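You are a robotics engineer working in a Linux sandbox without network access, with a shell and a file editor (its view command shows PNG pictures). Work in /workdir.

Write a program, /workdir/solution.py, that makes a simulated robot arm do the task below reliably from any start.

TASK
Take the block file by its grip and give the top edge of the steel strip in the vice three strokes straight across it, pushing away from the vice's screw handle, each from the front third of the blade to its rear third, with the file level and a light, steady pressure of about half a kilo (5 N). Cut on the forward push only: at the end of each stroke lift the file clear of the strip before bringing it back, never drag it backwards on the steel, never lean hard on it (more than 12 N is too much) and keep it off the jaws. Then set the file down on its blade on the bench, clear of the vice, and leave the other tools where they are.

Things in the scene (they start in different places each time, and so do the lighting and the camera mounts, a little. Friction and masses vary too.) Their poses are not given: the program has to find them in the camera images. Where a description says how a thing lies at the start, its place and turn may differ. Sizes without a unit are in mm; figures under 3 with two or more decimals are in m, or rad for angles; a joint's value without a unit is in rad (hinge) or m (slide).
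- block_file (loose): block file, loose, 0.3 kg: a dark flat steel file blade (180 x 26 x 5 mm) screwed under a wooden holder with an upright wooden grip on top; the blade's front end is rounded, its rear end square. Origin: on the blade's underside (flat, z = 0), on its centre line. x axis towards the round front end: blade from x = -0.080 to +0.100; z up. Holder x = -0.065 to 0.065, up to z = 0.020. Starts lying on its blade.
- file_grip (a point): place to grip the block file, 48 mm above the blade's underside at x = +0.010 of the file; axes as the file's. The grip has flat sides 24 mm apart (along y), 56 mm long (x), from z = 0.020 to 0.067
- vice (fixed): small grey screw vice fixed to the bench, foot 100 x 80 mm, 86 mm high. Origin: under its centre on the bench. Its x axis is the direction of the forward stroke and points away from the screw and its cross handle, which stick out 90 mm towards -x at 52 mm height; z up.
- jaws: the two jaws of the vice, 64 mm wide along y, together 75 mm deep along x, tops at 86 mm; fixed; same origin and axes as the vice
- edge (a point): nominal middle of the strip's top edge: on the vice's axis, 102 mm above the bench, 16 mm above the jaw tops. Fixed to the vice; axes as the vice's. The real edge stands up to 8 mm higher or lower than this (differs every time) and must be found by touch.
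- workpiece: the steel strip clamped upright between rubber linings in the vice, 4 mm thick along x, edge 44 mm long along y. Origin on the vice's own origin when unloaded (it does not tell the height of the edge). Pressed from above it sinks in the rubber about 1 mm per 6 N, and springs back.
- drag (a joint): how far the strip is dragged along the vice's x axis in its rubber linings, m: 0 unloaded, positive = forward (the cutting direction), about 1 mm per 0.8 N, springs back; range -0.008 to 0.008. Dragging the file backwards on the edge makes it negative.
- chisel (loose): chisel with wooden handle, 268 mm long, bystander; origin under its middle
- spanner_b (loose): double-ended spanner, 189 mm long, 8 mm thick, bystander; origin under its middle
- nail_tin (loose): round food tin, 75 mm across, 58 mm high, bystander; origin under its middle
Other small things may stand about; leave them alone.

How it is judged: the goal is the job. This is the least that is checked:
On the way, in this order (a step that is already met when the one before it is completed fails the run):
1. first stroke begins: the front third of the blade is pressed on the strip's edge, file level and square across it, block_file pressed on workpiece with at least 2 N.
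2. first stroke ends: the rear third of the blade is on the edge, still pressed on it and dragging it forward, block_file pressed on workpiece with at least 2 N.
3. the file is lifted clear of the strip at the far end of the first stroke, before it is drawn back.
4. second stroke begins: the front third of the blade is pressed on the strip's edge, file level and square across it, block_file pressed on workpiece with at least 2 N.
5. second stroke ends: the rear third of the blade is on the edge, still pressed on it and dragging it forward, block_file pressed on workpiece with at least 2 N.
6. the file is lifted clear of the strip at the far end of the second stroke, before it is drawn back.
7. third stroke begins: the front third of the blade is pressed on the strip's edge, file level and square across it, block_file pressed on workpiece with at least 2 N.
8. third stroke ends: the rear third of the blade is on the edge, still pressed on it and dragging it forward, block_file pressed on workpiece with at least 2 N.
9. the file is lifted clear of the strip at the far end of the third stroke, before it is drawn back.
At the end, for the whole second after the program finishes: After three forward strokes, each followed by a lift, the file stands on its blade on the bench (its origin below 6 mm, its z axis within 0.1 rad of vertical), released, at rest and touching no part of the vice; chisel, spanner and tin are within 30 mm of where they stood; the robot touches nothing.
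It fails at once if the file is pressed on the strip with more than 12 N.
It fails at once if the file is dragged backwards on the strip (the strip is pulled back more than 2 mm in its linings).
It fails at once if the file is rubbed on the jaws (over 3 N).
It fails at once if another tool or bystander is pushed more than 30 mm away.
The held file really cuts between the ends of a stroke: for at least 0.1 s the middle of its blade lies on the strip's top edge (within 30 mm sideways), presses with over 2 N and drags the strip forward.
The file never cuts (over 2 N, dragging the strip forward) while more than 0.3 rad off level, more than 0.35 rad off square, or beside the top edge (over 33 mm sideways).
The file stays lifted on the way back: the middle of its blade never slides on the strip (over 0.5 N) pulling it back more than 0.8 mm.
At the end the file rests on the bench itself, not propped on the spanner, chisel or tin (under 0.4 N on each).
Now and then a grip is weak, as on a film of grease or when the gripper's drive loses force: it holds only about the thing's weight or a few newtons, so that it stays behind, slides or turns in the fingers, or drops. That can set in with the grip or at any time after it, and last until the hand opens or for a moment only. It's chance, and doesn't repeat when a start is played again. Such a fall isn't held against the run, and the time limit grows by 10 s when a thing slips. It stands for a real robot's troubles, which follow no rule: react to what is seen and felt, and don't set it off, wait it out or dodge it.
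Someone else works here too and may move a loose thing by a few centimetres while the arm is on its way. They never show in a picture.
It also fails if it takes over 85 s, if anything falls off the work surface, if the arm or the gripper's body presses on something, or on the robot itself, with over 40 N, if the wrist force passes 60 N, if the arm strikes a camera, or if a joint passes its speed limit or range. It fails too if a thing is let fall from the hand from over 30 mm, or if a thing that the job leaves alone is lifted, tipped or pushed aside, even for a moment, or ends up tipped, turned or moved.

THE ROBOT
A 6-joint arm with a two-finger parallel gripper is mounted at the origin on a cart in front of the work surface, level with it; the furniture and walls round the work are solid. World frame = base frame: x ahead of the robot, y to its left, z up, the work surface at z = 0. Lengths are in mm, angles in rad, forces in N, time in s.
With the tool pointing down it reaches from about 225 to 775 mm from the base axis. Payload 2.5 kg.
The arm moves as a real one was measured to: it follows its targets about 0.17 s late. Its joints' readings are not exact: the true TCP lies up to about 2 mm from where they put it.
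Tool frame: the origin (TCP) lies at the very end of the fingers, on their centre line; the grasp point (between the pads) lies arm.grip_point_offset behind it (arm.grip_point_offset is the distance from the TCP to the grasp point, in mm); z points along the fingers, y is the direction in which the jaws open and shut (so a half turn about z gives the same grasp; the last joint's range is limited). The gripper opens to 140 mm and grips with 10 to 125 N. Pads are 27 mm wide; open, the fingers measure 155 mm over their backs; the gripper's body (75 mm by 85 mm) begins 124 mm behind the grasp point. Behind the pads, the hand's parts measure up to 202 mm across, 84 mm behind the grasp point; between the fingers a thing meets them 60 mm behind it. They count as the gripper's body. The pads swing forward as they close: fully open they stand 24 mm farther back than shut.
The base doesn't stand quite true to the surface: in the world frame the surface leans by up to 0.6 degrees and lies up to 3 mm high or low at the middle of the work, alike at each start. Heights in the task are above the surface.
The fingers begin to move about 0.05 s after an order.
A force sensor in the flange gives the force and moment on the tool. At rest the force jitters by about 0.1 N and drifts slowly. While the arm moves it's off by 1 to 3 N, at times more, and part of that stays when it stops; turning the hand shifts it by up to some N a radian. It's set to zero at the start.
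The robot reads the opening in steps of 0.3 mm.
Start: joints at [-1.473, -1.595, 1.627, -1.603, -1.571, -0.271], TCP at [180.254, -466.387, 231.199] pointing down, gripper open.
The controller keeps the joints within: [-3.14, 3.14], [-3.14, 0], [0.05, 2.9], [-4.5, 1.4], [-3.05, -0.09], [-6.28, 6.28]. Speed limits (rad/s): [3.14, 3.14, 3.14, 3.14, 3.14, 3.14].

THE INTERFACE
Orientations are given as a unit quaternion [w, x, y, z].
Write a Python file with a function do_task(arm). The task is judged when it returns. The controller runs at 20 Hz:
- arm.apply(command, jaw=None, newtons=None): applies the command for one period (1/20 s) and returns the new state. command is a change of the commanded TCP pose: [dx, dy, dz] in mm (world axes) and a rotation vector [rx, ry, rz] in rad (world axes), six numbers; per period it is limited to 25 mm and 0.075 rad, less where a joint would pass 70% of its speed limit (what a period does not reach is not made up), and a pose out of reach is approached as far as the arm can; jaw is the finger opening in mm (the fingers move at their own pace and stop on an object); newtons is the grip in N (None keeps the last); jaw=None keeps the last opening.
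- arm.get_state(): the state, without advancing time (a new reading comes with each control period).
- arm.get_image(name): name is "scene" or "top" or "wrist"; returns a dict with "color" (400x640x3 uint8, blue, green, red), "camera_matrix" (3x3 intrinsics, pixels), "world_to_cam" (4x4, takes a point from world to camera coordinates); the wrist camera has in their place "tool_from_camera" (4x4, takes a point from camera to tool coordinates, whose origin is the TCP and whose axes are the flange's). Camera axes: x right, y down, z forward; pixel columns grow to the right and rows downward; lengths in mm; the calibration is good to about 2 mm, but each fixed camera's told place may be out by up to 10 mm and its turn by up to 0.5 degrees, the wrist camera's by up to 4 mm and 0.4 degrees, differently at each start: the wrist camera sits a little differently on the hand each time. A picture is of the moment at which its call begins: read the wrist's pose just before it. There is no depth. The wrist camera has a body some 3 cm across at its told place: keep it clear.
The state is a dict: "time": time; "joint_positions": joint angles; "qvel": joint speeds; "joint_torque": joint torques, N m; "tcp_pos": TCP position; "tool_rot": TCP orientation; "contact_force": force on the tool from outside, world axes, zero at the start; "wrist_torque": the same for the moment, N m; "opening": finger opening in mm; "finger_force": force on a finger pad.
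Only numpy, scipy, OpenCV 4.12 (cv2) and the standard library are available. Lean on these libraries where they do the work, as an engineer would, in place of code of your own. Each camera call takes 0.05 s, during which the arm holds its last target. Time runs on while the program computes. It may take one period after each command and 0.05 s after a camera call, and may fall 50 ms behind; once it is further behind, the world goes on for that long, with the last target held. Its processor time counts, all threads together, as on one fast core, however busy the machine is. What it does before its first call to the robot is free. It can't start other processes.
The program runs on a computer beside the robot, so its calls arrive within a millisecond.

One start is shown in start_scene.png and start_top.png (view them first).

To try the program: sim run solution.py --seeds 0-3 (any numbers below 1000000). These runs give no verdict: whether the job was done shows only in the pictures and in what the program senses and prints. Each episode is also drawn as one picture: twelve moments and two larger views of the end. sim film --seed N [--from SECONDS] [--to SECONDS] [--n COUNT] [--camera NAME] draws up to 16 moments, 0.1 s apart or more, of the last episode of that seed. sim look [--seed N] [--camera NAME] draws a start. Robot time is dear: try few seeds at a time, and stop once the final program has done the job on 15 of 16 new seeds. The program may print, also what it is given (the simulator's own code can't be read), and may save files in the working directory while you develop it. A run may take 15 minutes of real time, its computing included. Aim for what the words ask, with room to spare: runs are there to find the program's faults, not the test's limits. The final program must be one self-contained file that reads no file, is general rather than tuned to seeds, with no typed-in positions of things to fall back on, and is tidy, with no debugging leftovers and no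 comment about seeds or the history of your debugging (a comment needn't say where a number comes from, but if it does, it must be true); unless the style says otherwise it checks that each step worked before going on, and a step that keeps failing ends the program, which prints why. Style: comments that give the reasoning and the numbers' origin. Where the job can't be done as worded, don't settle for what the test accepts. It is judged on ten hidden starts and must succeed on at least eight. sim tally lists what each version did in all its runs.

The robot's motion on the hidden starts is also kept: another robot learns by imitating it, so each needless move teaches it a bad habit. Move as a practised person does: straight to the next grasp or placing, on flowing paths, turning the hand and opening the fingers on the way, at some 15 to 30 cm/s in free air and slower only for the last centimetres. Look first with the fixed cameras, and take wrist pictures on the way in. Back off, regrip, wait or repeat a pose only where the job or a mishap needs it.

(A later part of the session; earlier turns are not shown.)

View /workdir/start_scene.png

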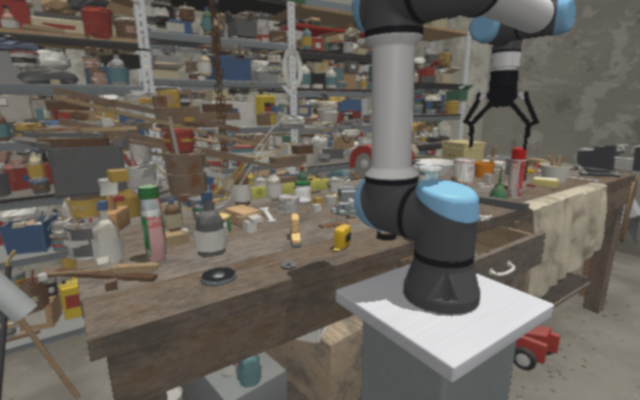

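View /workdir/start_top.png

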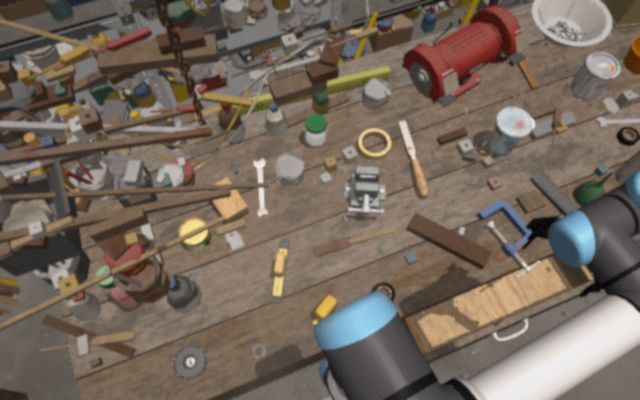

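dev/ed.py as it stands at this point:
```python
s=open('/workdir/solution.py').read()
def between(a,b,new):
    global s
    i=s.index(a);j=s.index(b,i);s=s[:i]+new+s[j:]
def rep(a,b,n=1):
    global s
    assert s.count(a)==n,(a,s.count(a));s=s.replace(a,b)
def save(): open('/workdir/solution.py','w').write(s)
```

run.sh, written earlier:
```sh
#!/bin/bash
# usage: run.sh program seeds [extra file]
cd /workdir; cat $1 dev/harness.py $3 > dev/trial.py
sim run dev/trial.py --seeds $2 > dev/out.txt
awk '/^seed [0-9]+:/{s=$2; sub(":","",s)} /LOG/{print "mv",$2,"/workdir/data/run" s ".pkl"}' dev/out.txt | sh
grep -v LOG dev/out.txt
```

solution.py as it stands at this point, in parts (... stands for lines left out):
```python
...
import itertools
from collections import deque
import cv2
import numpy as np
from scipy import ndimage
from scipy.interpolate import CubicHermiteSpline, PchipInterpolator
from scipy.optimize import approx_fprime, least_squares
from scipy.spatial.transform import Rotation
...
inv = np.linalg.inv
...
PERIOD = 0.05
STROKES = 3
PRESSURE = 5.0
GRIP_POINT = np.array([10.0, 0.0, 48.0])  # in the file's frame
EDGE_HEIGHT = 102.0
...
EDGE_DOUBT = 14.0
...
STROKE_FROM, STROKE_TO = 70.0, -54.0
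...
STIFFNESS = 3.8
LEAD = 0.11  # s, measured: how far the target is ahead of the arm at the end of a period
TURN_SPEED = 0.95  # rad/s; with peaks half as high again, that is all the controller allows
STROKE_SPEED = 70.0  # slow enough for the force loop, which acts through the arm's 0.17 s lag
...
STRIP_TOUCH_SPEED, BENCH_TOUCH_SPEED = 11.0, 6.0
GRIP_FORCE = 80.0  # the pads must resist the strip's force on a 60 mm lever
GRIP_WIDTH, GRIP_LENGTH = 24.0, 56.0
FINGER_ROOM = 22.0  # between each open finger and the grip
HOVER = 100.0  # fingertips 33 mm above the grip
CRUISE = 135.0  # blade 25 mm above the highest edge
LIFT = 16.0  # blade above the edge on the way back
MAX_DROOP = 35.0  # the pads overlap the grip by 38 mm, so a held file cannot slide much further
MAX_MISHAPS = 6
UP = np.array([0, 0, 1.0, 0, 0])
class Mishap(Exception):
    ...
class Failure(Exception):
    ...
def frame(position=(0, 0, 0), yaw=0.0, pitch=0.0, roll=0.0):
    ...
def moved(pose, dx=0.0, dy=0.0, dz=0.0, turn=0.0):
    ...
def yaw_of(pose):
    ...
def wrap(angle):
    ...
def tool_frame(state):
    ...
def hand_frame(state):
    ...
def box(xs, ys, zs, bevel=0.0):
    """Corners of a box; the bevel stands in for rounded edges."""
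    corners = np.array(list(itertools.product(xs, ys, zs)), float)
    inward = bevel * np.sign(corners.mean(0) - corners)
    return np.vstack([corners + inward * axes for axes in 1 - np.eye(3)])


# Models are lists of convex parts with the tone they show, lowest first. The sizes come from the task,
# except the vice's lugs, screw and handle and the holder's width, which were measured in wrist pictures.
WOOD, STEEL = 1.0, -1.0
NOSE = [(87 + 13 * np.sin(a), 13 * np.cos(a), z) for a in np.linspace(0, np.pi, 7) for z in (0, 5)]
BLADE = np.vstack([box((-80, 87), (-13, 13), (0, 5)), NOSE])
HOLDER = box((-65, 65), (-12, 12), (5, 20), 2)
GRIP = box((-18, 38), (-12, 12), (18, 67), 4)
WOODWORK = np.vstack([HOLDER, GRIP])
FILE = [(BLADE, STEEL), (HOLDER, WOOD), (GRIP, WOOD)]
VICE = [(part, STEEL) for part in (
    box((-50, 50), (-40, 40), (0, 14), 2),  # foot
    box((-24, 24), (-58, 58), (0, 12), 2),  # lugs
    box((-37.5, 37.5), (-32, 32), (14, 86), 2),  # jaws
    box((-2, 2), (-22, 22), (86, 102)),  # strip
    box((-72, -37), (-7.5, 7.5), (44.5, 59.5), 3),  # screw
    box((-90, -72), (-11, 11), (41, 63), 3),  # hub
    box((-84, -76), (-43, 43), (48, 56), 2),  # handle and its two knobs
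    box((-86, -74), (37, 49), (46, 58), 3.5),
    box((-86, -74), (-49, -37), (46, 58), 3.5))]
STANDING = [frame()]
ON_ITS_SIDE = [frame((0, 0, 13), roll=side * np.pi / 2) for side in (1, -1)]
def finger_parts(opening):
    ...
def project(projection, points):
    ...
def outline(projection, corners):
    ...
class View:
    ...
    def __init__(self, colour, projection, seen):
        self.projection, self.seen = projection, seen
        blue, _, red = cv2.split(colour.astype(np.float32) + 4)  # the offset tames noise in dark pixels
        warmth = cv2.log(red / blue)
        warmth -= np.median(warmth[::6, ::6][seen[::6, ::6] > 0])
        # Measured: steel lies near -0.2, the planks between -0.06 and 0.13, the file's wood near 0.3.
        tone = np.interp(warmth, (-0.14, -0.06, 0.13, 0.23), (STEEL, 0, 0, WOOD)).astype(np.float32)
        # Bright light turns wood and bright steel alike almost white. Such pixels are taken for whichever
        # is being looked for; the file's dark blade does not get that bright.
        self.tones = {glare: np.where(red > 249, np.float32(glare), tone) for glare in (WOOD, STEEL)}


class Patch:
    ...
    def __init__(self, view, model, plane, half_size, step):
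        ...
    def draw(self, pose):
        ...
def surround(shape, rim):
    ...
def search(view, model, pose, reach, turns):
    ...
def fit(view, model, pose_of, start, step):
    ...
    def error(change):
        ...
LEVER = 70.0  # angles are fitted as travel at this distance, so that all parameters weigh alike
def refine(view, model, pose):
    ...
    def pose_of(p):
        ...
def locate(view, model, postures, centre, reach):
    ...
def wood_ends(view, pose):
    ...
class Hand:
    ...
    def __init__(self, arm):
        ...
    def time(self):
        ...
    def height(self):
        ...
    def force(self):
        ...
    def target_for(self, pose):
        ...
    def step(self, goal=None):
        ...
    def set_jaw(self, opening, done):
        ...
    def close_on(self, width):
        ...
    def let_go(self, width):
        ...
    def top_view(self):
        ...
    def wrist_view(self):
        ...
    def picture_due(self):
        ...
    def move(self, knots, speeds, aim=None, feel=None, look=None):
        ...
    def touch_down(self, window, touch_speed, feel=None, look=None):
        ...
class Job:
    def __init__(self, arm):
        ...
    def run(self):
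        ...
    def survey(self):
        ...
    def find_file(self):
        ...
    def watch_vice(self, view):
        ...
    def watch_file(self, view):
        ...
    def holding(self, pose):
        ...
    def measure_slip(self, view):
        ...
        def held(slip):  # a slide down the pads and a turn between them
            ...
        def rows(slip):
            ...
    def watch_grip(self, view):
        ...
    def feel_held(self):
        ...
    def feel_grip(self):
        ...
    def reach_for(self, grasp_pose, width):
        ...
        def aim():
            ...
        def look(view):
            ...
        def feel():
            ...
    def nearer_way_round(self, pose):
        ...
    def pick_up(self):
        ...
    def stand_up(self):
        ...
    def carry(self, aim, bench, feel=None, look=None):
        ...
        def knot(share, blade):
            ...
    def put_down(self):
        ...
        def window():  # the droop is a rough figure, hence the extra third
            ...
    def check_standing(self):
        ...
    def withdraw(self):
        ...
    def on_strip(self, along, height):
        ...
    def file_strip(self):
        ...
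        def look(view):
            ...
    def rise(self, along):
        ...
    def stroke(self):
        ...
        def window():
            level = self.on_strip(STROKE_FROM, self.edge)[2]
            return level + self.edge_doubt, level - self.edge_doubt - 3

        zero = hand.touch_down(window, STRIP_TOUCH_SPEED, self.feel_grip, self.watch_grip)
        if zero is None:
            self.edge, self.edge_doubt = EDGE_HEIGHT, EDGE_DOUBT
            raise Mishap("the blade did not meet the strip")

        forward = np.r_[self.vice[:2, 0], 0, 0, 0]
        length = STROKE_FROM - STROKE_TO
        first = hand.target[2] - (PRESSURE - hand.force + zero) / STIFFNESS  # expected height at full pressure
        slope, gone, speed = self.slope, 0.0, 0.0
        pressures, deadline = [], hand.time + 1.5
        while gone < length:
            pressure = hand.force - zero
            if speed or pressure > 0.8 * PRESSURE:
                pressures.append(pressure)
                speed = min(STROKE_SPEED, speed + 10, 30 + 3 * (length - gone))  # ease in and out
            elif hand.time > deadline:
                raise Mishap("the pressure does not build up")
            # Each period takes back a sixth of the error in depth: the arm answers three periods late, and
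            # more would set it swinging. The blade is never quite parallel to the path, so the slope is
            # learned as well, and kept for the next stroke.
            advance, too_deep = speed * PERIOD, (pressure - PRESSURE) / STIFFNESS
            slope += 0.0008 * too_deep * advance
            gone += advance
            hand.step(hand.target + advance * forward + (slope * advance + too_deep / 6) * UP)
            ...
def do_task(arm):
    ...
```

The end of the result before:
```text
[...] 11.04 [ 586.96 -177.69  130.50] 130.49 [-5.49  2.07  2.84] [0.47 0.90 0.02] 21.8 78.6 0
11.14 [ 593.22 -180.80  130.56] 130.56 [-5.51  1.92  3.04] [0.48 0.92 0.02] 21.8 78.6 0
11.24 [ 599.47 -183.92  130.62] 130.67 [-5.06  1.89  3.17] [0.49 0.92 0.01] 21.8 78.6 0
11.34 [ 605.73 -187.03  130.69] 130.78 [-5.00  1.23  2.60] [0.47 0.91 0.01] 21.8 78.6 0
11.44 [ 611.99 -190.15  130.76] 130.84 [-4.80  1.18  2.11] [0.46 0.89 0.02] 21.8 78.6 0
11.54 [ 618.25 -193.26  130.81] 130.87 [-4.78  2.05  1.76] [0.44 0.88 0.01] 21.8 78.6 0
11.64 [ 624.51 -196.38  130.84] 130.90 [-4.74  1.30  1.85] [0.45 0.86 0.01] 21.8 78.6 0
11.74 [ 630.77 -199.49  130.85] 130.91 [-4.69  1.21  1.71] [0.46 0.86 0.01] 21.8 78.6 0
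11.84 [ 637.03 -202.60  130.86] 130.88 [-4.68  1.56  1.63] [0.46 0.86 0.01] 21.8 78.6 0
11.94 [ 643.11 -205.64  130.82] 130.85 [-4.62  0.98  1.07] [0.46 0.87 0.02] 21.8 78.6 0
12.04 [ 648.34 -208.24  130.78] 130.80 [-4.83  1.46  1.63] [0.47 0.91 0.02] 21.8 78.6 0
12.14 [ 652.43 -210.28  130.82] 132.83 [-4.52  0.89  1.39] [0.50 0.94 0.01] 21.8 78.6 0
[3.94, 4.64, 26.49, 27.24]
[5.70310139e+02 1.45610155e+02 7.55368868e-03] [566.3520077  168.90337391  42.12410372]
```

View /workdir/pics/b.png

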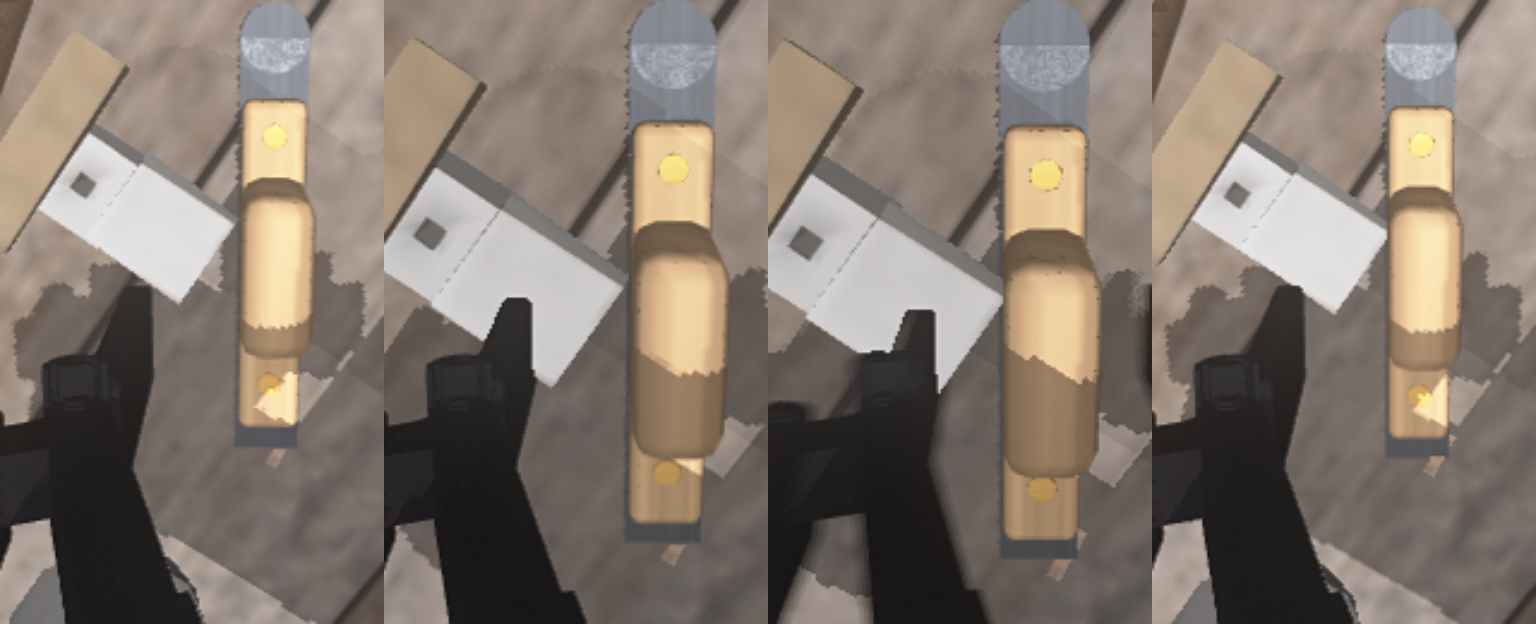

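```bash
cd /workdir; sed -i 's#too_deep / 6#too_deep / 5#; s#takes back a sixth#takes back a fifth#' solution.py; for a in "6 1.4" "14 1.0" "18 17.8"; do set -- $a; (cat dev/drop.py; echo "DROP=$2") > dev/f.py; dev/run.sh solution.py $1 dev/f.py; done
```

```bash
cd /workdir; sed -n '1,60p;255,800p' solution.py; awk 'length>120{print FILENAME": "FNR" "length}' solution.py
```

```text
seed 6: ran (56.26 s, 0.51 s of it while the program computed)
  peaks (forces smoothed over 0.04 s; joint_speed as a share of its limit): {'wrist_N': 8.78, 'joint_speed': 0.43}
  printed:
    6.8 s, after 0 strokes: the grip has gone weak
    7.1 s, after 0 strokes: the file is out of the fingers
    38.8 s: stroke 1 at 4.8 N (3.9 to 5.9), edge at 108.3 mm
    43.5 s: stroke 2 at 5.0 N (4.0 to 6.2), edge at 107.9 mm
    48.5 s: stroke 3 at 5.0 N (4.1 to 6.0), edge at 107.9 mm
    Done: three strokes made, and the file stands on the bench.
seed 6 drawn, picture: /workdir/pics/film_80_6.png
1 run
seed 14: ran (52.91 s, 0.51 s of it while the program computed)
  peaks (forces smoothed over 0.04 s; joint_speed as a share of its limit): {'wrist_N': 12.17, 'joint_speed': 0.44}
  printed:
    6.0 s, after 0 strokes: the grip has gone weak
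    6.2 s, after 0 strokes: the file is out of the fingers
    36.3 s: stroke 1 at 5.1 N (4.3 to 5.9), edge at 103.8 mm
    41.0 s: stroke 2 at 5.0 N (3.4 to 6.8), edge at 103.3 mm
    45.6 s: stroke 3 at 5.0 N (3.5 to 6.4), edge at 103.5 mm
    Done: three strokes made, and the file stands on the bench.
seed 14 drawn, picture: /workdir/pics/film_81_14.png
1 run
seed 18: ran (28.31 s, 0.66 s of it while the program computed)
  peaks (forces smoothed over 0.04 s; joint_speed as a share of its limit): {'wrist_N': 8.55, 'joint_speed': 0.53}; upsets: ['block_file was moved 35 mm at 2.7 s']
  printed:
    12.4 s: stroke 1 at 4.7 N (3.6 to 6.1), edge at 96.1 mm
    17.0 s: stroke 2 at 4.9 N (3.8 to 6.6), edge at 96.2 mm
    22.0 s: stroke 3 at 5.0 N (3.4 to 6.0), edge at 96.2 mm
    23.1 s, after 3 strokes: the file is out of the fingers
    Stopped: the top camera does not show the file on the bench
seed 18 drawn, picture: /workdir/pics/film_82_18.png
1 run
```

```text
"""Give the strip in the vice three strokes with the block file, then put the file back.

The top camera finds the file and the vice, and wrist pictures taken on the way refine both. The height
of the edge is found by touch and followed by force. A grip that weakens or slips is put down and taken
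afresh; a file that falls is looked for, stood up if need be, and picked up again.

Lengths are in mm, angles in rad, forces in N. A pose is a 4x4 matrix.
"""
import itertools
from collections import deque

import cv2
import numpy as np
from scipy import ndimage
from scipy.interpolate import CubicHermiteSpline, PchipInterpolator
from scipy.optimize import approx_fprime, least_squares
from scipy.spatial.transform import Rotation

cv2.setNumThreads(1)  # the processor time of all threads counts, so more of them gain nothing
inv = np.linalg.inv

# From the task's description.
PERIOD = 0.05
STROKES = 3
PRESSURE = 5.0
GRIP_POINT = np.array([10.0, 0.0, 48.0])  # in the file's frame
EDGE_HEIGHT = 102.0
# The edge stands up to 8 mm off; the bench's lean and the arm's error add about 4 mm, an unseen slip 2 mm.
EDGE_DOUBT = 14.0
# Where the strip lies under the blade: mid front third (40..100) to mid rear third (-80..-20). The
# friction takes the strip some 4 mm along, which the second figure makes up for.
STROKE_FROM, STROKE_TO = 70.0, -54.0

# Measured: the strip's 6 N/mm in series with the give of the pads and of the arm.
STIFFNESS = 3.8
LEAD = 0.11  # s, measured: how far the target is ahead of the arm at the end of a period

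TURN_SPEED = 0.95  # rad/s; with peaks half as high again, that is all the controller allows
STROKE_SPEED = 70.0  # slow enough for the force loop, which acts through the arm's 0.17 s lag
# The lag lets the arm run on for about 0.1 s after contact: some 5 N on the strip, 10 N on the hard bench.
STRIP_TOUCH_SPEED, BENCH_TOUCH_SPEED = 11.0, 6.0
GRIP_FORCE = 80.0  # the pads must resist the strip's force on a 60 mm lever
GRIP_WIDTH, GRIP_LENGTH = 24.0, 56.0
FINGER_ROOM = 22.0  # between each open finger and the grip
HOVER = 100.0  # fingertips 33 mm above the grip
CRUISE = 135.0  # blade 25 mm above the highest edge
LIFT = 16.0  # blade above the edge on the way back
MAX_DROOP = 35.0  # the pads overlap the grip by 38 mm, so a held file cannot slide much further
MAX_MISHAPS = 6

UP = np.array([0, 0, 1.0, 0, 0])


class Mishap(Exception):
    """Something went wrong that putting the file down, or looking for it again, can mend."""


class Failure(Exception):
    """The job cannot go on."""

    # The file looks much the same end for end, so the reversed pose must have been tried too.
    best = max(fits, key=lambda item: item[1] * (item[2] > 0.6))[0]
    fits.append(refine(view, model, moved(best, turn=np.pi)))
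    pose, match, in_sight = max(fits, key=lambda item: item[1] * (item[2] > 0.6))
    # Measured: true poses correlate above 0.9, the likest other thing (the chisel) 0.75.
    return pose if match > 0.82 and in_sight > 0.6 else None


def wood_ends(view, pose):
    """First and last row of the held file's wood in a wrist picture, or None if it is not there.

    The held file runs up the picture. Both ends of its wood show against its own blade, so whatever lies
    behind it, the equally grey vice above all, cannot disturb them.
    """
    column, row = project(view.projection @ pose, GRIP_POINT[None])[0].astype(int)
    band = view.tones[WOOD][:, column - 8:column + 5]  # wide enough for the camera's error, within the blade
    wood = np.clip(np.percentile(band, 75, axis=1), 0, 1)
    runs, _ = ndimage.label(ndimage.binary_closing(wood > 0.5, iterations=2))  # glints leave small holes
    rows = np.nonzero(runs == runs[row])[0]
    if not runs[row] or len(rows) < 100:  # about 170 when properly held
        return None
    # The share of wood in the two rows at a boundary places it within the pixel.
    first, last = rows[0], rows[-1]
    return np.array([first - wood[first - 1:first + 1].sum(), last + wood[last:last + 2].sum()])


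# ------------------------------------------------------------------------------------------------ motion

class Hand:
    """Moves the arm. A target is (x, y, z, yaw, pitch) of the hand frame: the jaws' axis stays level."""

    def __init__(self, arm):
        self.arm = arm
        self.state = arm.get_state()
        self.target = np.r_[self.state["tcp_pos"], yaw_of(hand_frame(self.state)), 0.0]
        self.velocity = np.zeros(5)
        self.jaw = None
        self.forces = deque([0.0] * 4, maxlen=12)  # the latest vertical readings
        self.looked = self.time

    @property
    def time(self):
        return self.state["time"]

    @property
    def height(self):
        return self.state["tcp_pos"][2]

    @property
    def force(self):
        return self.state["contact_force"][2]

    def target_for(self, pose):
        """The target for a hand pose, turning the short way unless the last joint would near its end."""
        yaw = self.target[3] + wrap(np.arctan2(-pose[0, 1], pose[1, 1]) - self.target[3])
        twist = yaw - np.arctan2(pose[1, 3], pose[0, 3])
        if abs(twist) > 5.4:
            yaw -= 2 * np.pi * np.sign(twist)
        return np.r_[pose[:3, 3], yaw, np.arctan2(-pose[2, 0], pose[2, 2])]

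    def step(self, goal=None):
        """One period towards the goal."""
        change = np.zeros(5) if goal is None else goal - self.target
        # The controller drops what exceeds 25 mm, 0.075 rad or 0.11 rad of a joint, and self.target would
        # go wrong. The last joint is the busiest: it makes the turn and undoes the swing of the base.
        last_joint = abs(change[3]) + np.linalg.norm(change[:2]) / np.linalg.norm(self.target[:2])
        change = change / max(1, np.linalg.norm(change[:3]) / 24, np.linalg.norm(change[3:]) / 0.07, last_joint / 0.1)
        before, after = (Rotation.from_euler("yz", [t[4], t[3]]) for t in (self.target, self.target + change))
        self.state = self.arm.apply(np.r_[change[:3], (after * before.inv()).as_rotvec()], self.jaw, GRIP_FORCE)
        self.target = self.target + change
        self.velocity = (self.velocity + change / PERIOD) / 2
        self.forces.append(self.force)

    def set_jaw(self, opening, done):
        """Work the fingers until done(state); False if that takes over a second."""
        self.jaw = opening
        for _ in range(20):
            self.step()
            if done(self.state):
                return True
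        return False

    def close_on(self, width):
        """Grip something this wide; False if the fingers stop anywhere else."""
        # The arm settles while the fingers travel. They slow down for the last few mm, so as not to knock.
        for room in (10, 10, 10, 7, 4, 1):
            self.jaw = width + room
            self.step()
        self.set_jaw(0, lambda state: state["finger_force"] > 0.75 * GRIP_FORCE)
        self.step()
        return abs(self.state["opening"] - width) < 7  # the pads give by 2 to 5 mm

    def let_go(self, width):
        if not self.set_jaw(width + 2 * FINGER_ROOM, lambda state: state["opening"] > width + FINGER_ROOM):
            raise Failure("the fingers do not open")

    def top_view(self):
        image = self.arm.get_image("top")
        seen = np.ones(image["color"].shape[:2], np.float32)
        return View(image["color"], image["camera_matrix"] @ image["world_to_cam"][:3], seen)

    def wrist_view(self):
        """A wrist picture with the fingers masked out; its .hand is the hand's pose at that moment."""
        state = self.arm.get_state()
        image = self.arm.get_image("wrist")
        self.state = self.arm.get_state()
        self.looked = self.time
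        from_tool = image["camera_matrix"] @ inv(image["tool_from_camera"])[:3]
        seen = np.ones(image["color"].shape[:2], np.float32)
        for part in finger_parts(state["opening"]):
            cv2.fillConvexPoly(seen, outline(from_tool, part), 0, cv2.LINE_8, 4)
        view = View(image["color"], from_tool @ inv(tool_frame(state)), seen)
        view.hand = hand_frame(state)
        return view

    def picture_due(self):
        """A picture stalls the target for a period, so take them less often at speed."""
        return self.time - self.looked > (0.37 if np.linalg.norm(self.velocity[:3]) > 130 else 0.22)

    def move(self, knots, speeds, aim=None, feel=None, look=None):
        """Follow one smooth path through the knots, at a mean speed for each leg (peaks are half more).

        feel() is called every period and look(view) with each picture. aim() gives the latest idea of the
        last knot, and the path is bent towards it.
        """
        self.state = self.arm.get_state()
        points = np.array([self.target, *knots])
        legs = np.diff(points, axis=0)
        turns = np.abs(legs[:, 3]) + 2 * np.abs(legs[:, 4])  # tilting swings the whole arm, so it counts double
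        durations = np.maximum(np.linalg.norm(legs[:, :3], axis=1) / speeds, turns / TURN_SPEED)
        times = np.r_[0, np.cumsum(np.maximum(durations, 0.2))]
        slopes = PchipInterpolator(times, points)(times, 1)  # these slopes never overshoot a knot
        slopes[0], slopes[-1] = self.velocity, 0
        path = CubicHermiteSpline(times, points, slopes)
        clock, then, bend = 0.0, self.time - PERIOD, np.zeros(5)
        while True:
            lacking = aim() - points[-1] - bend if aim else np.zeros(5)
            miss = np.linalg.norm(lacking[:3]) + LEVER * np.linalg.norm(lacking[3:])
            if clock >= times[-1] and miss < 1:
                break
            bend += 0.25 * lacking
            # If the goal jumps on the last leg, line up with it again before going on.
            pace = np.clip(2 - miss / 8, 0, 1) if clock >= times[-2] else 1
            clock, then = clock + pace * (self.time - then), self.time
            picture = look and self.picture_due()
            # The target stands for two periods when a picture follows, so it is set half a period ahead.
            self.step(path(min(clock + (PERIOD / 2 if picture else 0), times[-1])) + bend)
            if feel:
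                feel()
            if picture:
                look(self.wrist_view())

    def touch_down(self, window, touch_speed, feel=None, look=None):
        """Lower the hand until it meets something; window() gives the hand heights between which it should.

        Returns the sensor's reading just before the contact, or None if nothing was met. That reading is
        the zero from then on, since the sensor's offset changes with every move.
        """
        felt, zero = 0, 0.0
        while felt < 2:  # twice in a row, since a single reading may be noise
            highest, lowest = window()
            above = self.target[2] - highest
            if not felt:
                zero = np.median(list(self.forces)[:-3])
            felt = felt + 1 if self.force - zero > (1.5 if above < 3 else 3.5) else 0
            goal = self.target.copy()
            if felt == 1:
                goal[2] -= LEAD * min(self.velocity[2], 0)  # stop where the lagging arm is now
            elif not felt:
                if self.target[2] < lowest:
                    return None
                # Gather speed smoothly, and lose it again in time for the window.
                goal[2] -= PERIOD * max(touch_speed, min(4 * above, 30 - self.velocity[2], 150))
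            self.step(goal)
            if feel:
                feel()
            if look and self.picture_due() and self.force - zero < 1:
                look(self.wrist_view())
        return zero


# --------------------------------------------------------------------------------------------------- job

class Job:
    def __init__(self, arm):
        self.hand = Hand(arm)
        self.rest = self.hand.target.copy()  # the arm starts where it hides nothing from the top camera
        self.pad_depth = arm.grip_point_offset
        self.file = self.vice = None  # poses on the bench; the file's is None while it is not known
        self.home = None  # where the file was first picked up, and so a place known to be clear
        self.file_seen = -np.inf
        self.vice_doubt = np.inf
        self.grasp = None  # the file's pose in the hand frame when the fingers closed
        self.ends = None  # the wrist picture's rows of the two ends of the wood at that time
        self.droop = 0.0  # how far the blade's lowest point has come down since, by slipping
        self.edge, self.edge_doubt = EDGE_HEIGHT, EDGE_DOUBT
        self.slope = 0.0  # how much the hand must rise per mm of stroke
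        self.strokes = 0

    def run(self):
        self.survey()
        mishaps = 0
        while mishaps <= MAX_MISHAPS:
            try:
                if self.grasp is None:
                    if self.file is None:
                        self.find_file()
                    if self.file[2, 2] < 0.5:
                        self.stand_up()
                    elif self.strokes == STROKES and np.linalg.norm((self.file - self.home)[:2, 3]) < 15:
                        return  # it slid out of the fingers just where it was to go
                    self.pick_up()
                    self.file_strip()
                self.put_down()
                if self.strokes == STROKES:
                    self.withdraw()
                    return
            except Mishap as mishap:
                mishaps += 1
                print(f"{self.hand.time:.1f} s, after {self.strokes} strokes: {mishap}")
        if self.grasp is not None:
            self.put_down()
            self.withdraw()
        raise Failure("too many mishaps")

    # Looking.

    def survey(self):
        """Search the bench within the arm's reach in the top picture."""
        view = self.hand.top_view()
        area = (500, 0), (260, 440)
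        if self.vice is None:
            self.vice = locate(view, VICE, STANDING, *area)
        self.file = locate(view, FILE, STANDING if self.home is None else STANDING + ON_ITS_SIDE, *area)
        if self.vice is None or self.file is None:
            raise Failure(f"the top camera does not show the {'vice' if self.vice is None else 'file'} on the bench")

    def find_file(self):
        """After a fall: look down from above the spot, or failing that clear the top camera's view."""
        hand = self.hand
        hand.jaw = GRIP_WIDTH + 2 * FINGER_ROOM
        above = np.r_[hand.target[:2], max(hand.target[2] + 40, 230), hand.target[3], 0]
        hand.move([above], [130])
        self.file = locate(hand.wrist_view(), FILE, STANDING + ON_ITS_SIDE, above[:2], (220, 220))
        if self.file is None:
            hand.move([self.rest], [200])
            self.survey()
        # The vice reaches 60 mm from its centre, its handle 90 mm, and the hand needs room along the
        # line of the grip. Propped on the vice, the file is not in any posture that was looked for.
        in_vice = (inv(self.vice) @ self.file)[:2]
        blade = np.linalg.norm(in_vice @ [np.linspace(-80, 100, 7), [0] * 7, [0] * 7, [1] * 7], axis=0)
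        grip = np.linalg.norm(in_vice @ [[10, 10], [0, 0], [48, 120], [1, 1]], axis=0)
        if blade.min() < 70 or grip.min() < 115:
            raise Failure("the file has fallen against the vice, where the hand cannot take it safely")

    def watch_vice(self, view):
        """Keep the estimate from the steepest, fullest view: there an error in height shifts it least."""
        camera = -np.linalg.solve(view.projection[:, :3], view.projection[:, 3])
        distance = 100 + np.linalg.norm(camera[:2] - self.vice[:2, 3])
        if distance < self.vice_doubt:
            pose, match, in_sight = refine(view, VICE, self.vice)
            if match > 0.92 and in_sight > 0.6 and distance / in_sight ** 2 < self.vice_doubt:
                self.vice, self.vice_doubt = pose, distance / in_sight ** 2

    def watch_file(self, view):
        """Track the file on the bench, allowing for someone having moved it since the last picture."""
        guess = search(view, FILE, self.file, (72, 72), np.linspace(-0.6, 0.6, 7))[0]
        pose, match, in_sight = refine(view, FILE, guess)
        if match > 0.82 and in_sight > 0.55:
            self.file, self.file_seen = pose, self.hand.time

    # Holding.

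    def holding(self, pose):
        """The target that brings the held file to this pose."""
        return self.hand.target_for(pose @ inv(self.grasp))

    def measure_slip(self, view):
        """Update the droop from a picture, and say whether the file has moved in the fingers."""
        def held(slip):  # a slide down the pads and a turn between them
            return view.hand @ self.grasp @ frame(GRIP_POINT - (0, 0, slip[0]), pitch=slip[1] / LEVER) @ frame(-GRIP_POINT)

        def rows(slip):
            return np.percentile(project(view.projection @ held(slip), WOODWORK)[:, 1], (0, 100))

        ends = wood_ends(view, held((0, 0)))
        if ends is None:
            self.droop = MAX_DROOP
            return True
        if np.abs(ends - self.ends).max() < 1.6:  # pixels: a slide of 2 mm or a turn of 0.04 rad
            self.droop = 0.0
            return False
        wanted = rows((0, 0)) + ends - self.ends
        slide, turn = least_squares(lambda slip: rows(slip) - wanted, (0, 0), bounds=((-10, -40), (35, 40)), max_nfev=8).x
        self.droop = min(max(slide, 0) + 90 * abs(turn) / LEVER, MAX_DROOP)  # the blade's ends are 90 mm out
        return True

    def watch_grip(self, view):
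        if self.measure_slip(view):
            raise Mishap("the file has slipped in the fingers")

    def feel_held(self):
        if self.hand.state["opening"] < GRIP_WIDTH - 10:
            self.file = self.grasp = None
            raise Mishap("the file is out of the fingers")

    def feel_grip(self):
        self.feel_held()
        if self.hand.state["finger_force"] < 0.75 * GRIP_FORCE:
            raise Mishap("the grip has gone weak")

    def reach_for(self, grasp_pose, width):
        """Bring the fingers, opened to go round this width, to grasp_pose(), which follows the file."""
        hand = self.hand
        hand.jaw = width + 2 * FINGER_ROOM

        def aim():
            return hand.target_for(grasp_pose())

        def look(view):
            self.watch_vice(view)
            self.watch_file(view)
            if hand.target[2] < HOVER and hand.time - self.file_seen > 1:
                self.file = None
                raise Mishap("the wrist camera does not show the file where it was expected")

        zero = np.median(hand.forces)

        def feel():
            if hand.force - zero > 12:  # well above the sensor's error in motion
                hand.velocity[:] = 0
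                hand.step(hand.target + UP * (hand.height + 5 - hand.target[2]))
                self.file = None
                raise Mishap("the fingers met something on the way down")

        goal = aim()
        over = goal + UP * (HOVER - goal[2])
        if np.linalg.norm((goal - hand.target)[:2]) < 20 and abs(goal[3] - hand.target[3]) < 0.3:
            hand.move([goal], [60], aim, feel, look)  # a regrip: the fingers are round the grip already
        elif hand.target[2] < HOVER - 5:
            hand.move([hand.target + UP * (HOVER - hand.target[2]), over, goal], [120, 150, 85], aim, feel, look)
        else:
            hand.move([over, goal], [200, 85], aim, feel, look)

    def nearer_way_round(self, pose):
        """Of a hand pose and its half turn, which grip alike, the one with less turning."""
        return min((frame(), frame(yaw=np.pi)),
                   key=lambda half: abs(self.hand.target_for(pose @ half)[3] - self.hand.target[3]))

    def pick_up(self):
        hand = self.hand
        on_file = frame(GRIP_POINT - (0, 0, self.pad_depth))
        on_file = on_file @ self.nearer_way_round(self.file @ on_file)
        self.reach_for(lambda: self.file @ on_file, GRIP_WIDTH)
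        if not hand.close_on(GRIP_WIDTH):
            self.file = None
            raise Mishap(f"the fingers closed to {hand.state['opening']:.0f} mm, not on the grip")
        if self.home is None:
            self.home = self.file
        self.grasp, self.droop = inv(on_file), 0.0
        self.edge_doubt, self.slope = max(self.edge_doubt, 6.0), 0.0  # a new grip sits a little differently
        view = hand.wrist_view()
        self.ends = wood_ends(view, view.hand @ self.grasp)
        if self.ends is None:
            self.file = self.grasp = None
            raise Mishap("what the fingers hold does not look like the file")

    def stand_up(self):
        """Take a file that lies on its side by the two ends of its grip, and roll it onto its blade.

        The quarter turn is shared: the hand leans 40 degrees one way before it and 50 the other way after.
        """
        hand = self.hand
        side = np.sign(self.file[2, 1])
        # The fingertips go 42 mm out from the blade, which keeps the pads clear of the holder.
        on_file = frame((GRIP_POINT[0], 0, 42), roll=-side * np.radians(50)) @ frame(yaw=np.pi / 2)
        on_file = on_file @ self.nearer_way_round(self.file @ on_file)
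        self.reach_for(lambda: moved(self.file @ on_file, dz=35), GRIP_LENGTH)
        # It goes to its home, that way round which has the hand leaning towards the open side of the
        # bench, where the arm came from.
        place = moved(self.home, turn=np.pi * (side * self.home[:3, 1] @ (self.rest[:3] - self.home[:3, 3]) < 0))
        self.file = None  # should anything go wrong from here on, it has to be looked for again
        # Small things may lie beside it, so feel for the bottom. Then rise by the 7 mm that the pads come
        # down as they close, and 2 mm more.
        top = hand.target[2]
        hand.touch_down(lambda: (top, top - 55), 2 * BENCH_TOUCH_SPEED)
        hand.velocity[:] = 0
        hand.move([hand.target + 9 * UP], [30])
        if not hand.close_on(GRIP_LENGTH):
            raise Mishap("the fingers missed the fallen file")
        goal = hand.target_for(place @ on_file)
        self.droop = 0.0
        self.carry(lambda: goal + 35 * UP, goal[2], self.feel_held)
        hand.touch_down(lambda: (goal[2] + 12, goal[2] - 10), BENCH_TOUCH_SPEED, self.feel_held)
        hand.let_go(GRIP_LENGTH)
        hand.move([hand.target + 60 * UP, np.r_[goal[:2], HOVER + 30, goal[3], 0]], [100, 100])
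        self.file = place

    def carry(self, aim, bench, feel=None, look=None):
        """Take the file to aim() in an arch that clears the vice; at hand height `bench` it would stand."""
        hand = self.hand
        start, goal = hand.target, aim()
        bench += self.droop

        def knot(share, blade):
            return np.where(UP, bench + blade, start + share * (goal - start))

        legs = []  # knots with the speed to each
        if np.linalg.norm((goal - start)[:2]) + 100 * np.linalg.norm((goal - start)[3:]) > 30:
            # Below the tops of the jaws the file goes almost straight up or down, and off the strip quite so.
            if start[2] < bench + 60:
                legs.append((knot(0.06, 85), 175))
            elif start[2] < bench + CRUISE - 10 and np.linalg.norm(start[:2] - self.vice[:2, 3]) < 120:
                legs.append((knot(0, CRUISE - 5), 55))
            legs.append((knot(0.5, CRUISE), 185))
            if goal[2] < bench + 85:
                legs.append((knot(0.94, 85), 185))
        hand.move(*zip(*legs, (goal, 140)), aim, feel, look)

    def put_down(self):
        """Set the file on its blade at home and let go, however well it is held."""
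        hand = self.hand
        down = self.holding(self.home)

        def window():  # the droop is a rough figure, hence the extra third
            return down[2] + 2 + 1.3 * self.droop, down[2] - 3

        if hand.target[2] > down[2] + 1:
            if hand.picture_due():
                self.measure_slip(hand.wrist_view())
            if np.linalg.norm((down - hand.target)[:2]) > 8:
                self.carry(lambda: down + UP * (35 + self.droop), down[2], self.feel_held, self.measure_slip)
            # In a weak grip the file gives way rather than pushing back, so feeling nothing is no fault:
            # the picture after letting go is the check.
            hand.touch_down(window, BENCH_TOUCH_SPEED, self.feel_held, self.measure_slip)
        self.file, self.grasp = self.home, None
        hand.let_go(GRIP_WIDTH)
        self.check_standing()

    def check_standing(self):
        self.file_seen = -np.inf
        self.watch_file(self.hand.wrist_view())
        if self.hand.time - self.file_seen > 1:
            self.file = None
            raise Mishap("the file does not stand where it was let go")

    def withdraw(self):
        self.hand.move([self.hand.target + 80 * UP], [120])
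        self.check_standing()

    # Filing.

    def on_strip(self, along, height):
        """The target that has the blade's point `along` over the strip, level and square, at this height."""
        return self.holding(self.vice @ frame((-along, 0, height)))

    def file_strip(self):
        hand = self.hand

        def look(view):
            self.watch_grip(view)
            self.watch_vice(view)

        if self.strokes == STROKES:
            return
        self.feel_grip()
        self.carry(lambda: self.on_strip(STROKE_FROM, CRUISE - 8), hand.target[2], self.feel_grip, look)
        try:
            self.stroke()
            while self.strokes < STROKES:
                # Lift while still going forward, so that the strip springs back gently; only then draw back.
                hand.move([self.on_strip(STROKE_TO - 4, self.edge + self.rise(STROKE_TO) + LIFT),
                           self.on_strip(0, self.edge + self.rise(0) + LIFT + 3),
                           self.on_strip(STROKE_FROM, self.edge + LIFT - 5)],
                          [40, 140, 140], feel=self.feel_grip, look=self.watch_grip)
                self.stroke()
        except Mishap:
            hand.velocity[:] = 0
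            hand.step(hand.target + 3 * UP)  # take the load off at once
            hand.looked = -np.inf
            raise

    def rise(self, along):
        return self.slope * (STROKE_FROM - along)

    def stroke(self):
        """Set the front of the blade on the edge and push it across at a steady pressure."""
        hand = self.hand

        def window():
            level = self.on_strip(STROKE_FROM, self.edge)[2]
            return level + self.edge_doubt, level - self.edge_doubt - 3

        zero = hand.touch_down(window, STRIP_TOUCH_SPEED, self.feel_grip, self.watch_grip)
        if zero is None:
            self.edge, self.edge_doubt = EDGE_HEIGHT, EDGE_DOUBT
            raise Mishap("the blade did not meet the strip")

        forward = np.r_[self.vice[:2, 0], 0, 0, 0]
        length = STROKE_FROM - STROKE_TO
        first = hand.target[2] - (PRESSURE - hand.force + zero) / STIFFNESS  # expected height at full pressure
        slope, gone, speed = self.slope, 0.0, 0.0
        pressures, deadline = [], hand.time + 1.5
        while gone < length:
            pressure = hand.force - zero
            if speed or pressure > 0.8 * PRESSURE:
                pressures.append(pressure)
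                speed = min(STROKE_SPEED, speed + 10, 30 + 3 * (length - gone))  # ease in and out
            elif hand.time > deadline:
                raise Mishap("the pressure does not build up")
            # Each period takes back a fifth of the error in depth: the arm answers three periods late, and
            # more would set it swinging. The blade is never quite parallel to the path, so the slope is
            # learned as well, and kept for the next stroke.
            advance, too_deep = speed * PERIOD, (pressure - PRESSURE) / STIFFNESS
            slope += 0.0008 * too_deep * advance
            gone += advance
            hand.step(hand.target + advance * forward + (slope * advance + too_deep / 5) * UP)
            risen = hand.target[2] - first
            try:
                self.feel_grip()
                if hand.force - zero > 9.5:
                    raise Mishap("the pressure rose too high")
                # On grease the fingers feel nothing amiss, but the file turns away from the strip: the
                # pressure fails, or the hand sinks more than a level blade can account for.
                if (speed and np.mean(pressures[-3:]) < PRESSURE / 2) or abs(risen) > 2 + 0.04 * gone:
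                    raise Mishap("the file gives way in the fingers")
            except Mishap:
                if gone > length - 10:  # well into the rear third already: the stroke counts
                    self.strokes += 1
                raise
        self.strokes += 1
        self.edge = first + PRESSURE / STIFFNESS - self.on_strip(STROKE_FROM, 0)[2]
        self.edge_doubt, self.slope = 2.0, risen / gone
        hand.looked = hand.time + 0.1  # no picture until the load is off: it bends the pads, like a slip
        print(f"{hand.time:.1f} s: stroke {self.strokes} at {np.mean(pressures):.1f} N"
              f" ({min(pressures):.1f} to {max(pressures):.1f}), edge at {self.edge:.1f} mm")


def do_task(arm):
    try:
        Job(arm).run()
        print("Done: three strokes made, and the file stands on the bench.")
    except (Failure, Mishap) as reason:
        print(f"Stopped: {reason}")
solution.py: 535 123
solution.py: 548 122
```

```bash
cd /workdir; python3 - <<'E'
import sys;sys.path.insert(0,'dev')
from ed import *
rep('''# Measured: the strip's 6 N/mm in series with the give of the pads and of the arm.
STIFFNESS = 3.8''','''STIFFNESS = 3.7  # N/mm, measured at the front of the blade: the strip's 6 in series with the give of the pads''')
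rep("which were measured in wrist pictures.","which were matched to wrist pictures.")
rep("the planks between -0.06 and 0.13, the file's wood near 0.3.","the planks within about 0.1 of zero, the file's wood near 0.3.")
rep("# more would set it swinging. The blade is never quite parallel to the path, so the slope is\n            # learned","# much more would set it swinging. The blade is never quite parallel to the path, so the slope\n            # is learned")
rep("slope += 0.0008 * too_deep * advance","slope += 0.0008 * too_deep * advance  # slow beside the depth's own correction, so they do not fight")
rep('''            return view.hand @ self.grasp @ frame(GRIP_POINT - (0, 0, slip[0]), pitch=slip[1] / LEVER) @ frame(-GRIP_POINT)
''','''            shift = frame(GRIP_POINT - (0, 0, slip[0]), pitch=slip[1] / LEVER) @ frame(-GRIP_POINT)
            return view.hand @ self.grasp @ shift
''')
rep('''least_squares(lambda slip: rows(slip) - wanted, (0, 0), bounds=((-10, -40), (35, 40)), max_nfev=8).x''','''least_squares(lambda slip: rows(slip) - wanted, (0, 0),
                                    bounds=((-10, -40), (MAX_DROOP, 40)), max_nfev=8).x''')
between("        in_vice = (inv","            raise Failure(\"the file has fallen",'''        def distance(points):
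            return min(np.linalg.norm((self.file @ (*point, 1) - self.vice[:, 3])[:2]) for point in points)

        if distance((x, 0, 0) for x in range(-80, 101, 30)) < 70 or distance([GRIP_POINT, (10, 0, 120)]) < 115:
''')
rep("            self.survey()\n        # The vice","            self.survey()\n\n        # The vice")
between("        if np.linalg.norm((goal - hand.target)[:2]) < 20","    def nearer_way_round",'''        if hand.target[2] > HOVER - 5:
            hand.move([over, goal], [200, 85], aim, feel, look)
        elif np.linalg.norm((goal - hand.target)[:2]) < 20 and abs(goal[3] - hand.target[3]) < 0.3:
            hand.move([goal], [60], aim, feel, look)  # a regrip: the fingers are round the grip already
        else:
            hand.move([hand.target + UP * (HOVER - hand.target[2]), over, goal], [120, 150, 85], aim, feel, look)

''')
rep("        if abs(twist) > 5.4:\n","        if abs(twist) > 5.4:  # the joint ends at 6.28, and this guess of its angle is good to about 0.6\n")
rep("if hand.force - zero > 9.5:\n","if hand.force - zero > 9.5:  # leaves time to lift before 12 N\n")
rep("            if match > 0.92 and","            # The match is 0.97 or so in plain view; less means that the held file is in the way.\n            if match > 0.92 and")
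save()
E
awk 'length>120' solution.py; python3 -m pyflakes solution.py 2>/dev/null; sim run solution.py --seeds 100-107 | grep -v -E 'drawn|printed'
```

```text
seed 100: ran (28.25 s, 0.2 s of it while the program computed)
  peaks (forces smoothed over 0.04 s; joint_speed as a share of its limit): {'wrist_N': 9.71, 'joint_speed': 0.36}
    11.4 s: stroke 1 at 4.8 N (3.9 to 6.1), edge at 107.3 mm
    16.4 s: stroke 2 at 5.0 N (4.2 to 6.3), edge at 107.2 mm
    21.5 s: stroke 3 at 5.0 N (4.0 to 6.5), edge at 107.2 mm
    Done: three strokes made, and the file stands on the bench.
seed 101: ran (29.67 s, 0.22 s of it while the program computed)
  peaks (forces smoothed over 0.04 s; joint_speed as a share of its limit): {'wrist_N': 11.79, 'joint_speed': 0.29}
    11.9 s: stroke 1 at 5.0 N (4.0 to 5.8), edge at 111.3 mm
    16.5 s: stroke 2 at 4.9 N (3.9 to 6.3), edge at 111.4 mm
    21.6 s: stroke 3 at 4.9 N (4.0 to 6.3), edge at 111.4 mm
    Done: three strokes made, and the file stands on the bench.
seed 102: ran (30.8 s, 0.2 s of it while the program computed)
  peaks (forces smoothed over 0.04 s; joint_speed as a share of its limit): {'wrist_N': 12.65, 'joint_speed': 0.38}; upsets: ['block_file was moved 26 mm at 2.9 s']
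    12.9 s: stroke 1 at 5.1 N (4.2 to 6.2), edge at 112.4 mm
    17.9 s: stroke 2 at 5.0 N (4.1 to 6.1), edge at 112.3 mm
    22.9 s: stroke 3 at 5.0 N (3.9 to 6.2), edge at 112.2 mm
    Done: three strokes made, and the file stands on the bench.
seed 103: ran (46.7 s, 0.2 s of it while the program computed)
  peaks (forces smoothed over 0.04 s; joint_speed as a share of its limit): {'wrist_N': 9.68, 'joint_speed': 0.53}; upsets: ['block_file was moved 18 mm at 2.5 s']
    6.5 s, after 0 strokes: the file has slipped in the fingers
    12.1 s, after 0 strokes: the file has slipped in the fingers
    16.4 s, after 0 strokes: the grip has gone weak
    19.5 s, after 0 strokes: the grip has gone weak
    30.5 s: stroke 1 at 5.0 N (3.6 to 6.0), edge at 107.0 mm
    35.5 s: stroke 2 at 5.0 N (3.5 to 5.7), edge at 107.0 mm
    40.0 s: stroke 3 at 4.9 N (3.5 to 6.4), edge at 107.2 mm
    Done: three strokes made, and the file stands on the bench.
seed 104: ran (27.85 s, 0.2 s of it while the program computed)
  peaks (forces smoothed over 0.04 s; joint_speed as a share of its limit): {'wrist_N': 8.29, 'joint_speed': 0.26}
    11.3 s: stroke 1 at 4.9 N (3.5 to 6.6), edge at 105.9 mm
    15.9 s: stroke 2 at 4.9 N (3.7 to 6.1), edge at 106.1 mm
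    21.0 s: stroke 3 at 5.0 N (4.0 to 6.1), edge at 106.0 mm
    Done: three strokes made, and the file stands on the bench.
seed 105: ran (58.49 s, 0.19 s of it while the program computed)
  peaks (forces smoothed over 0.04 s; joint_speed as a share of its limit): {'wrist_N': 11.2, 'joint_speed': 0.53}; upsets: ['block_file was moved 29 mm at 2.6 s']
    7.1 s, after 0 strokes: the file has slipped in the fingers
    14.5 s, after 0 strokes: the file has slipped in the fingers
    22.0 s, after 0 strokes: the file has slipped in the fingers
    29.4 s, after 0 strokes: the file has slipped in the fingers
    36.8 s, after 0 strokes: the file has slipped in the fingers
    44.2 s, after 0 strokes: the file has slipped in the fingers
    52.0 s, after 0 strokes: the file has slipped in the fingers
    Stopped: too many mishaps
seed 106: ran (33.78 s, 0.18 s of it while the program computed)
  peaks (forces smoothed over 0.04 s; joint_speed as a share of its limit): {'wrist_N': 12.36, 'joint_speed': 0.27}
    5.3 s, after 0 strokes: the file has slipped in the fingers
    9.0 s, after 0 strokes: the file has slipped in the fingers
    12.6 s, after 0 strokes: the file has slipped in the fingers
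    16.4 s, after 0 strokes: the file has slipped in the fingers
    20.2 s, after 0 strokes: the file has slipped in the fingers
    23.8 s, after 0 strokes: the file has slipped in the fingers
    27.9 s, after 0 strokes: the file has slipped in the fingers
    Stopped: too many mishaps
seed 107: ran (28.74 s, 0.19 s of it while the program computed)
  peaks (forces smoothed over 0.04 s; joint_speed as a share of its limit): {'wrist_N': 12.53, 'joint_speed': 0.39}
    12.3 s: stroke 1 at 4.8 N (3.9 to 6.3), edge at 99.2 mm
    17.0 s: stroke 2 at 5.0 N (4.0 to 6.2), edge at 98.8 mm
    21.6 s: stroke 3 at 4.9 N (3.4 to 6.0), edge at 99.0 mm
    Done: three strokes made, and the file stands on the bench.
8 run
```

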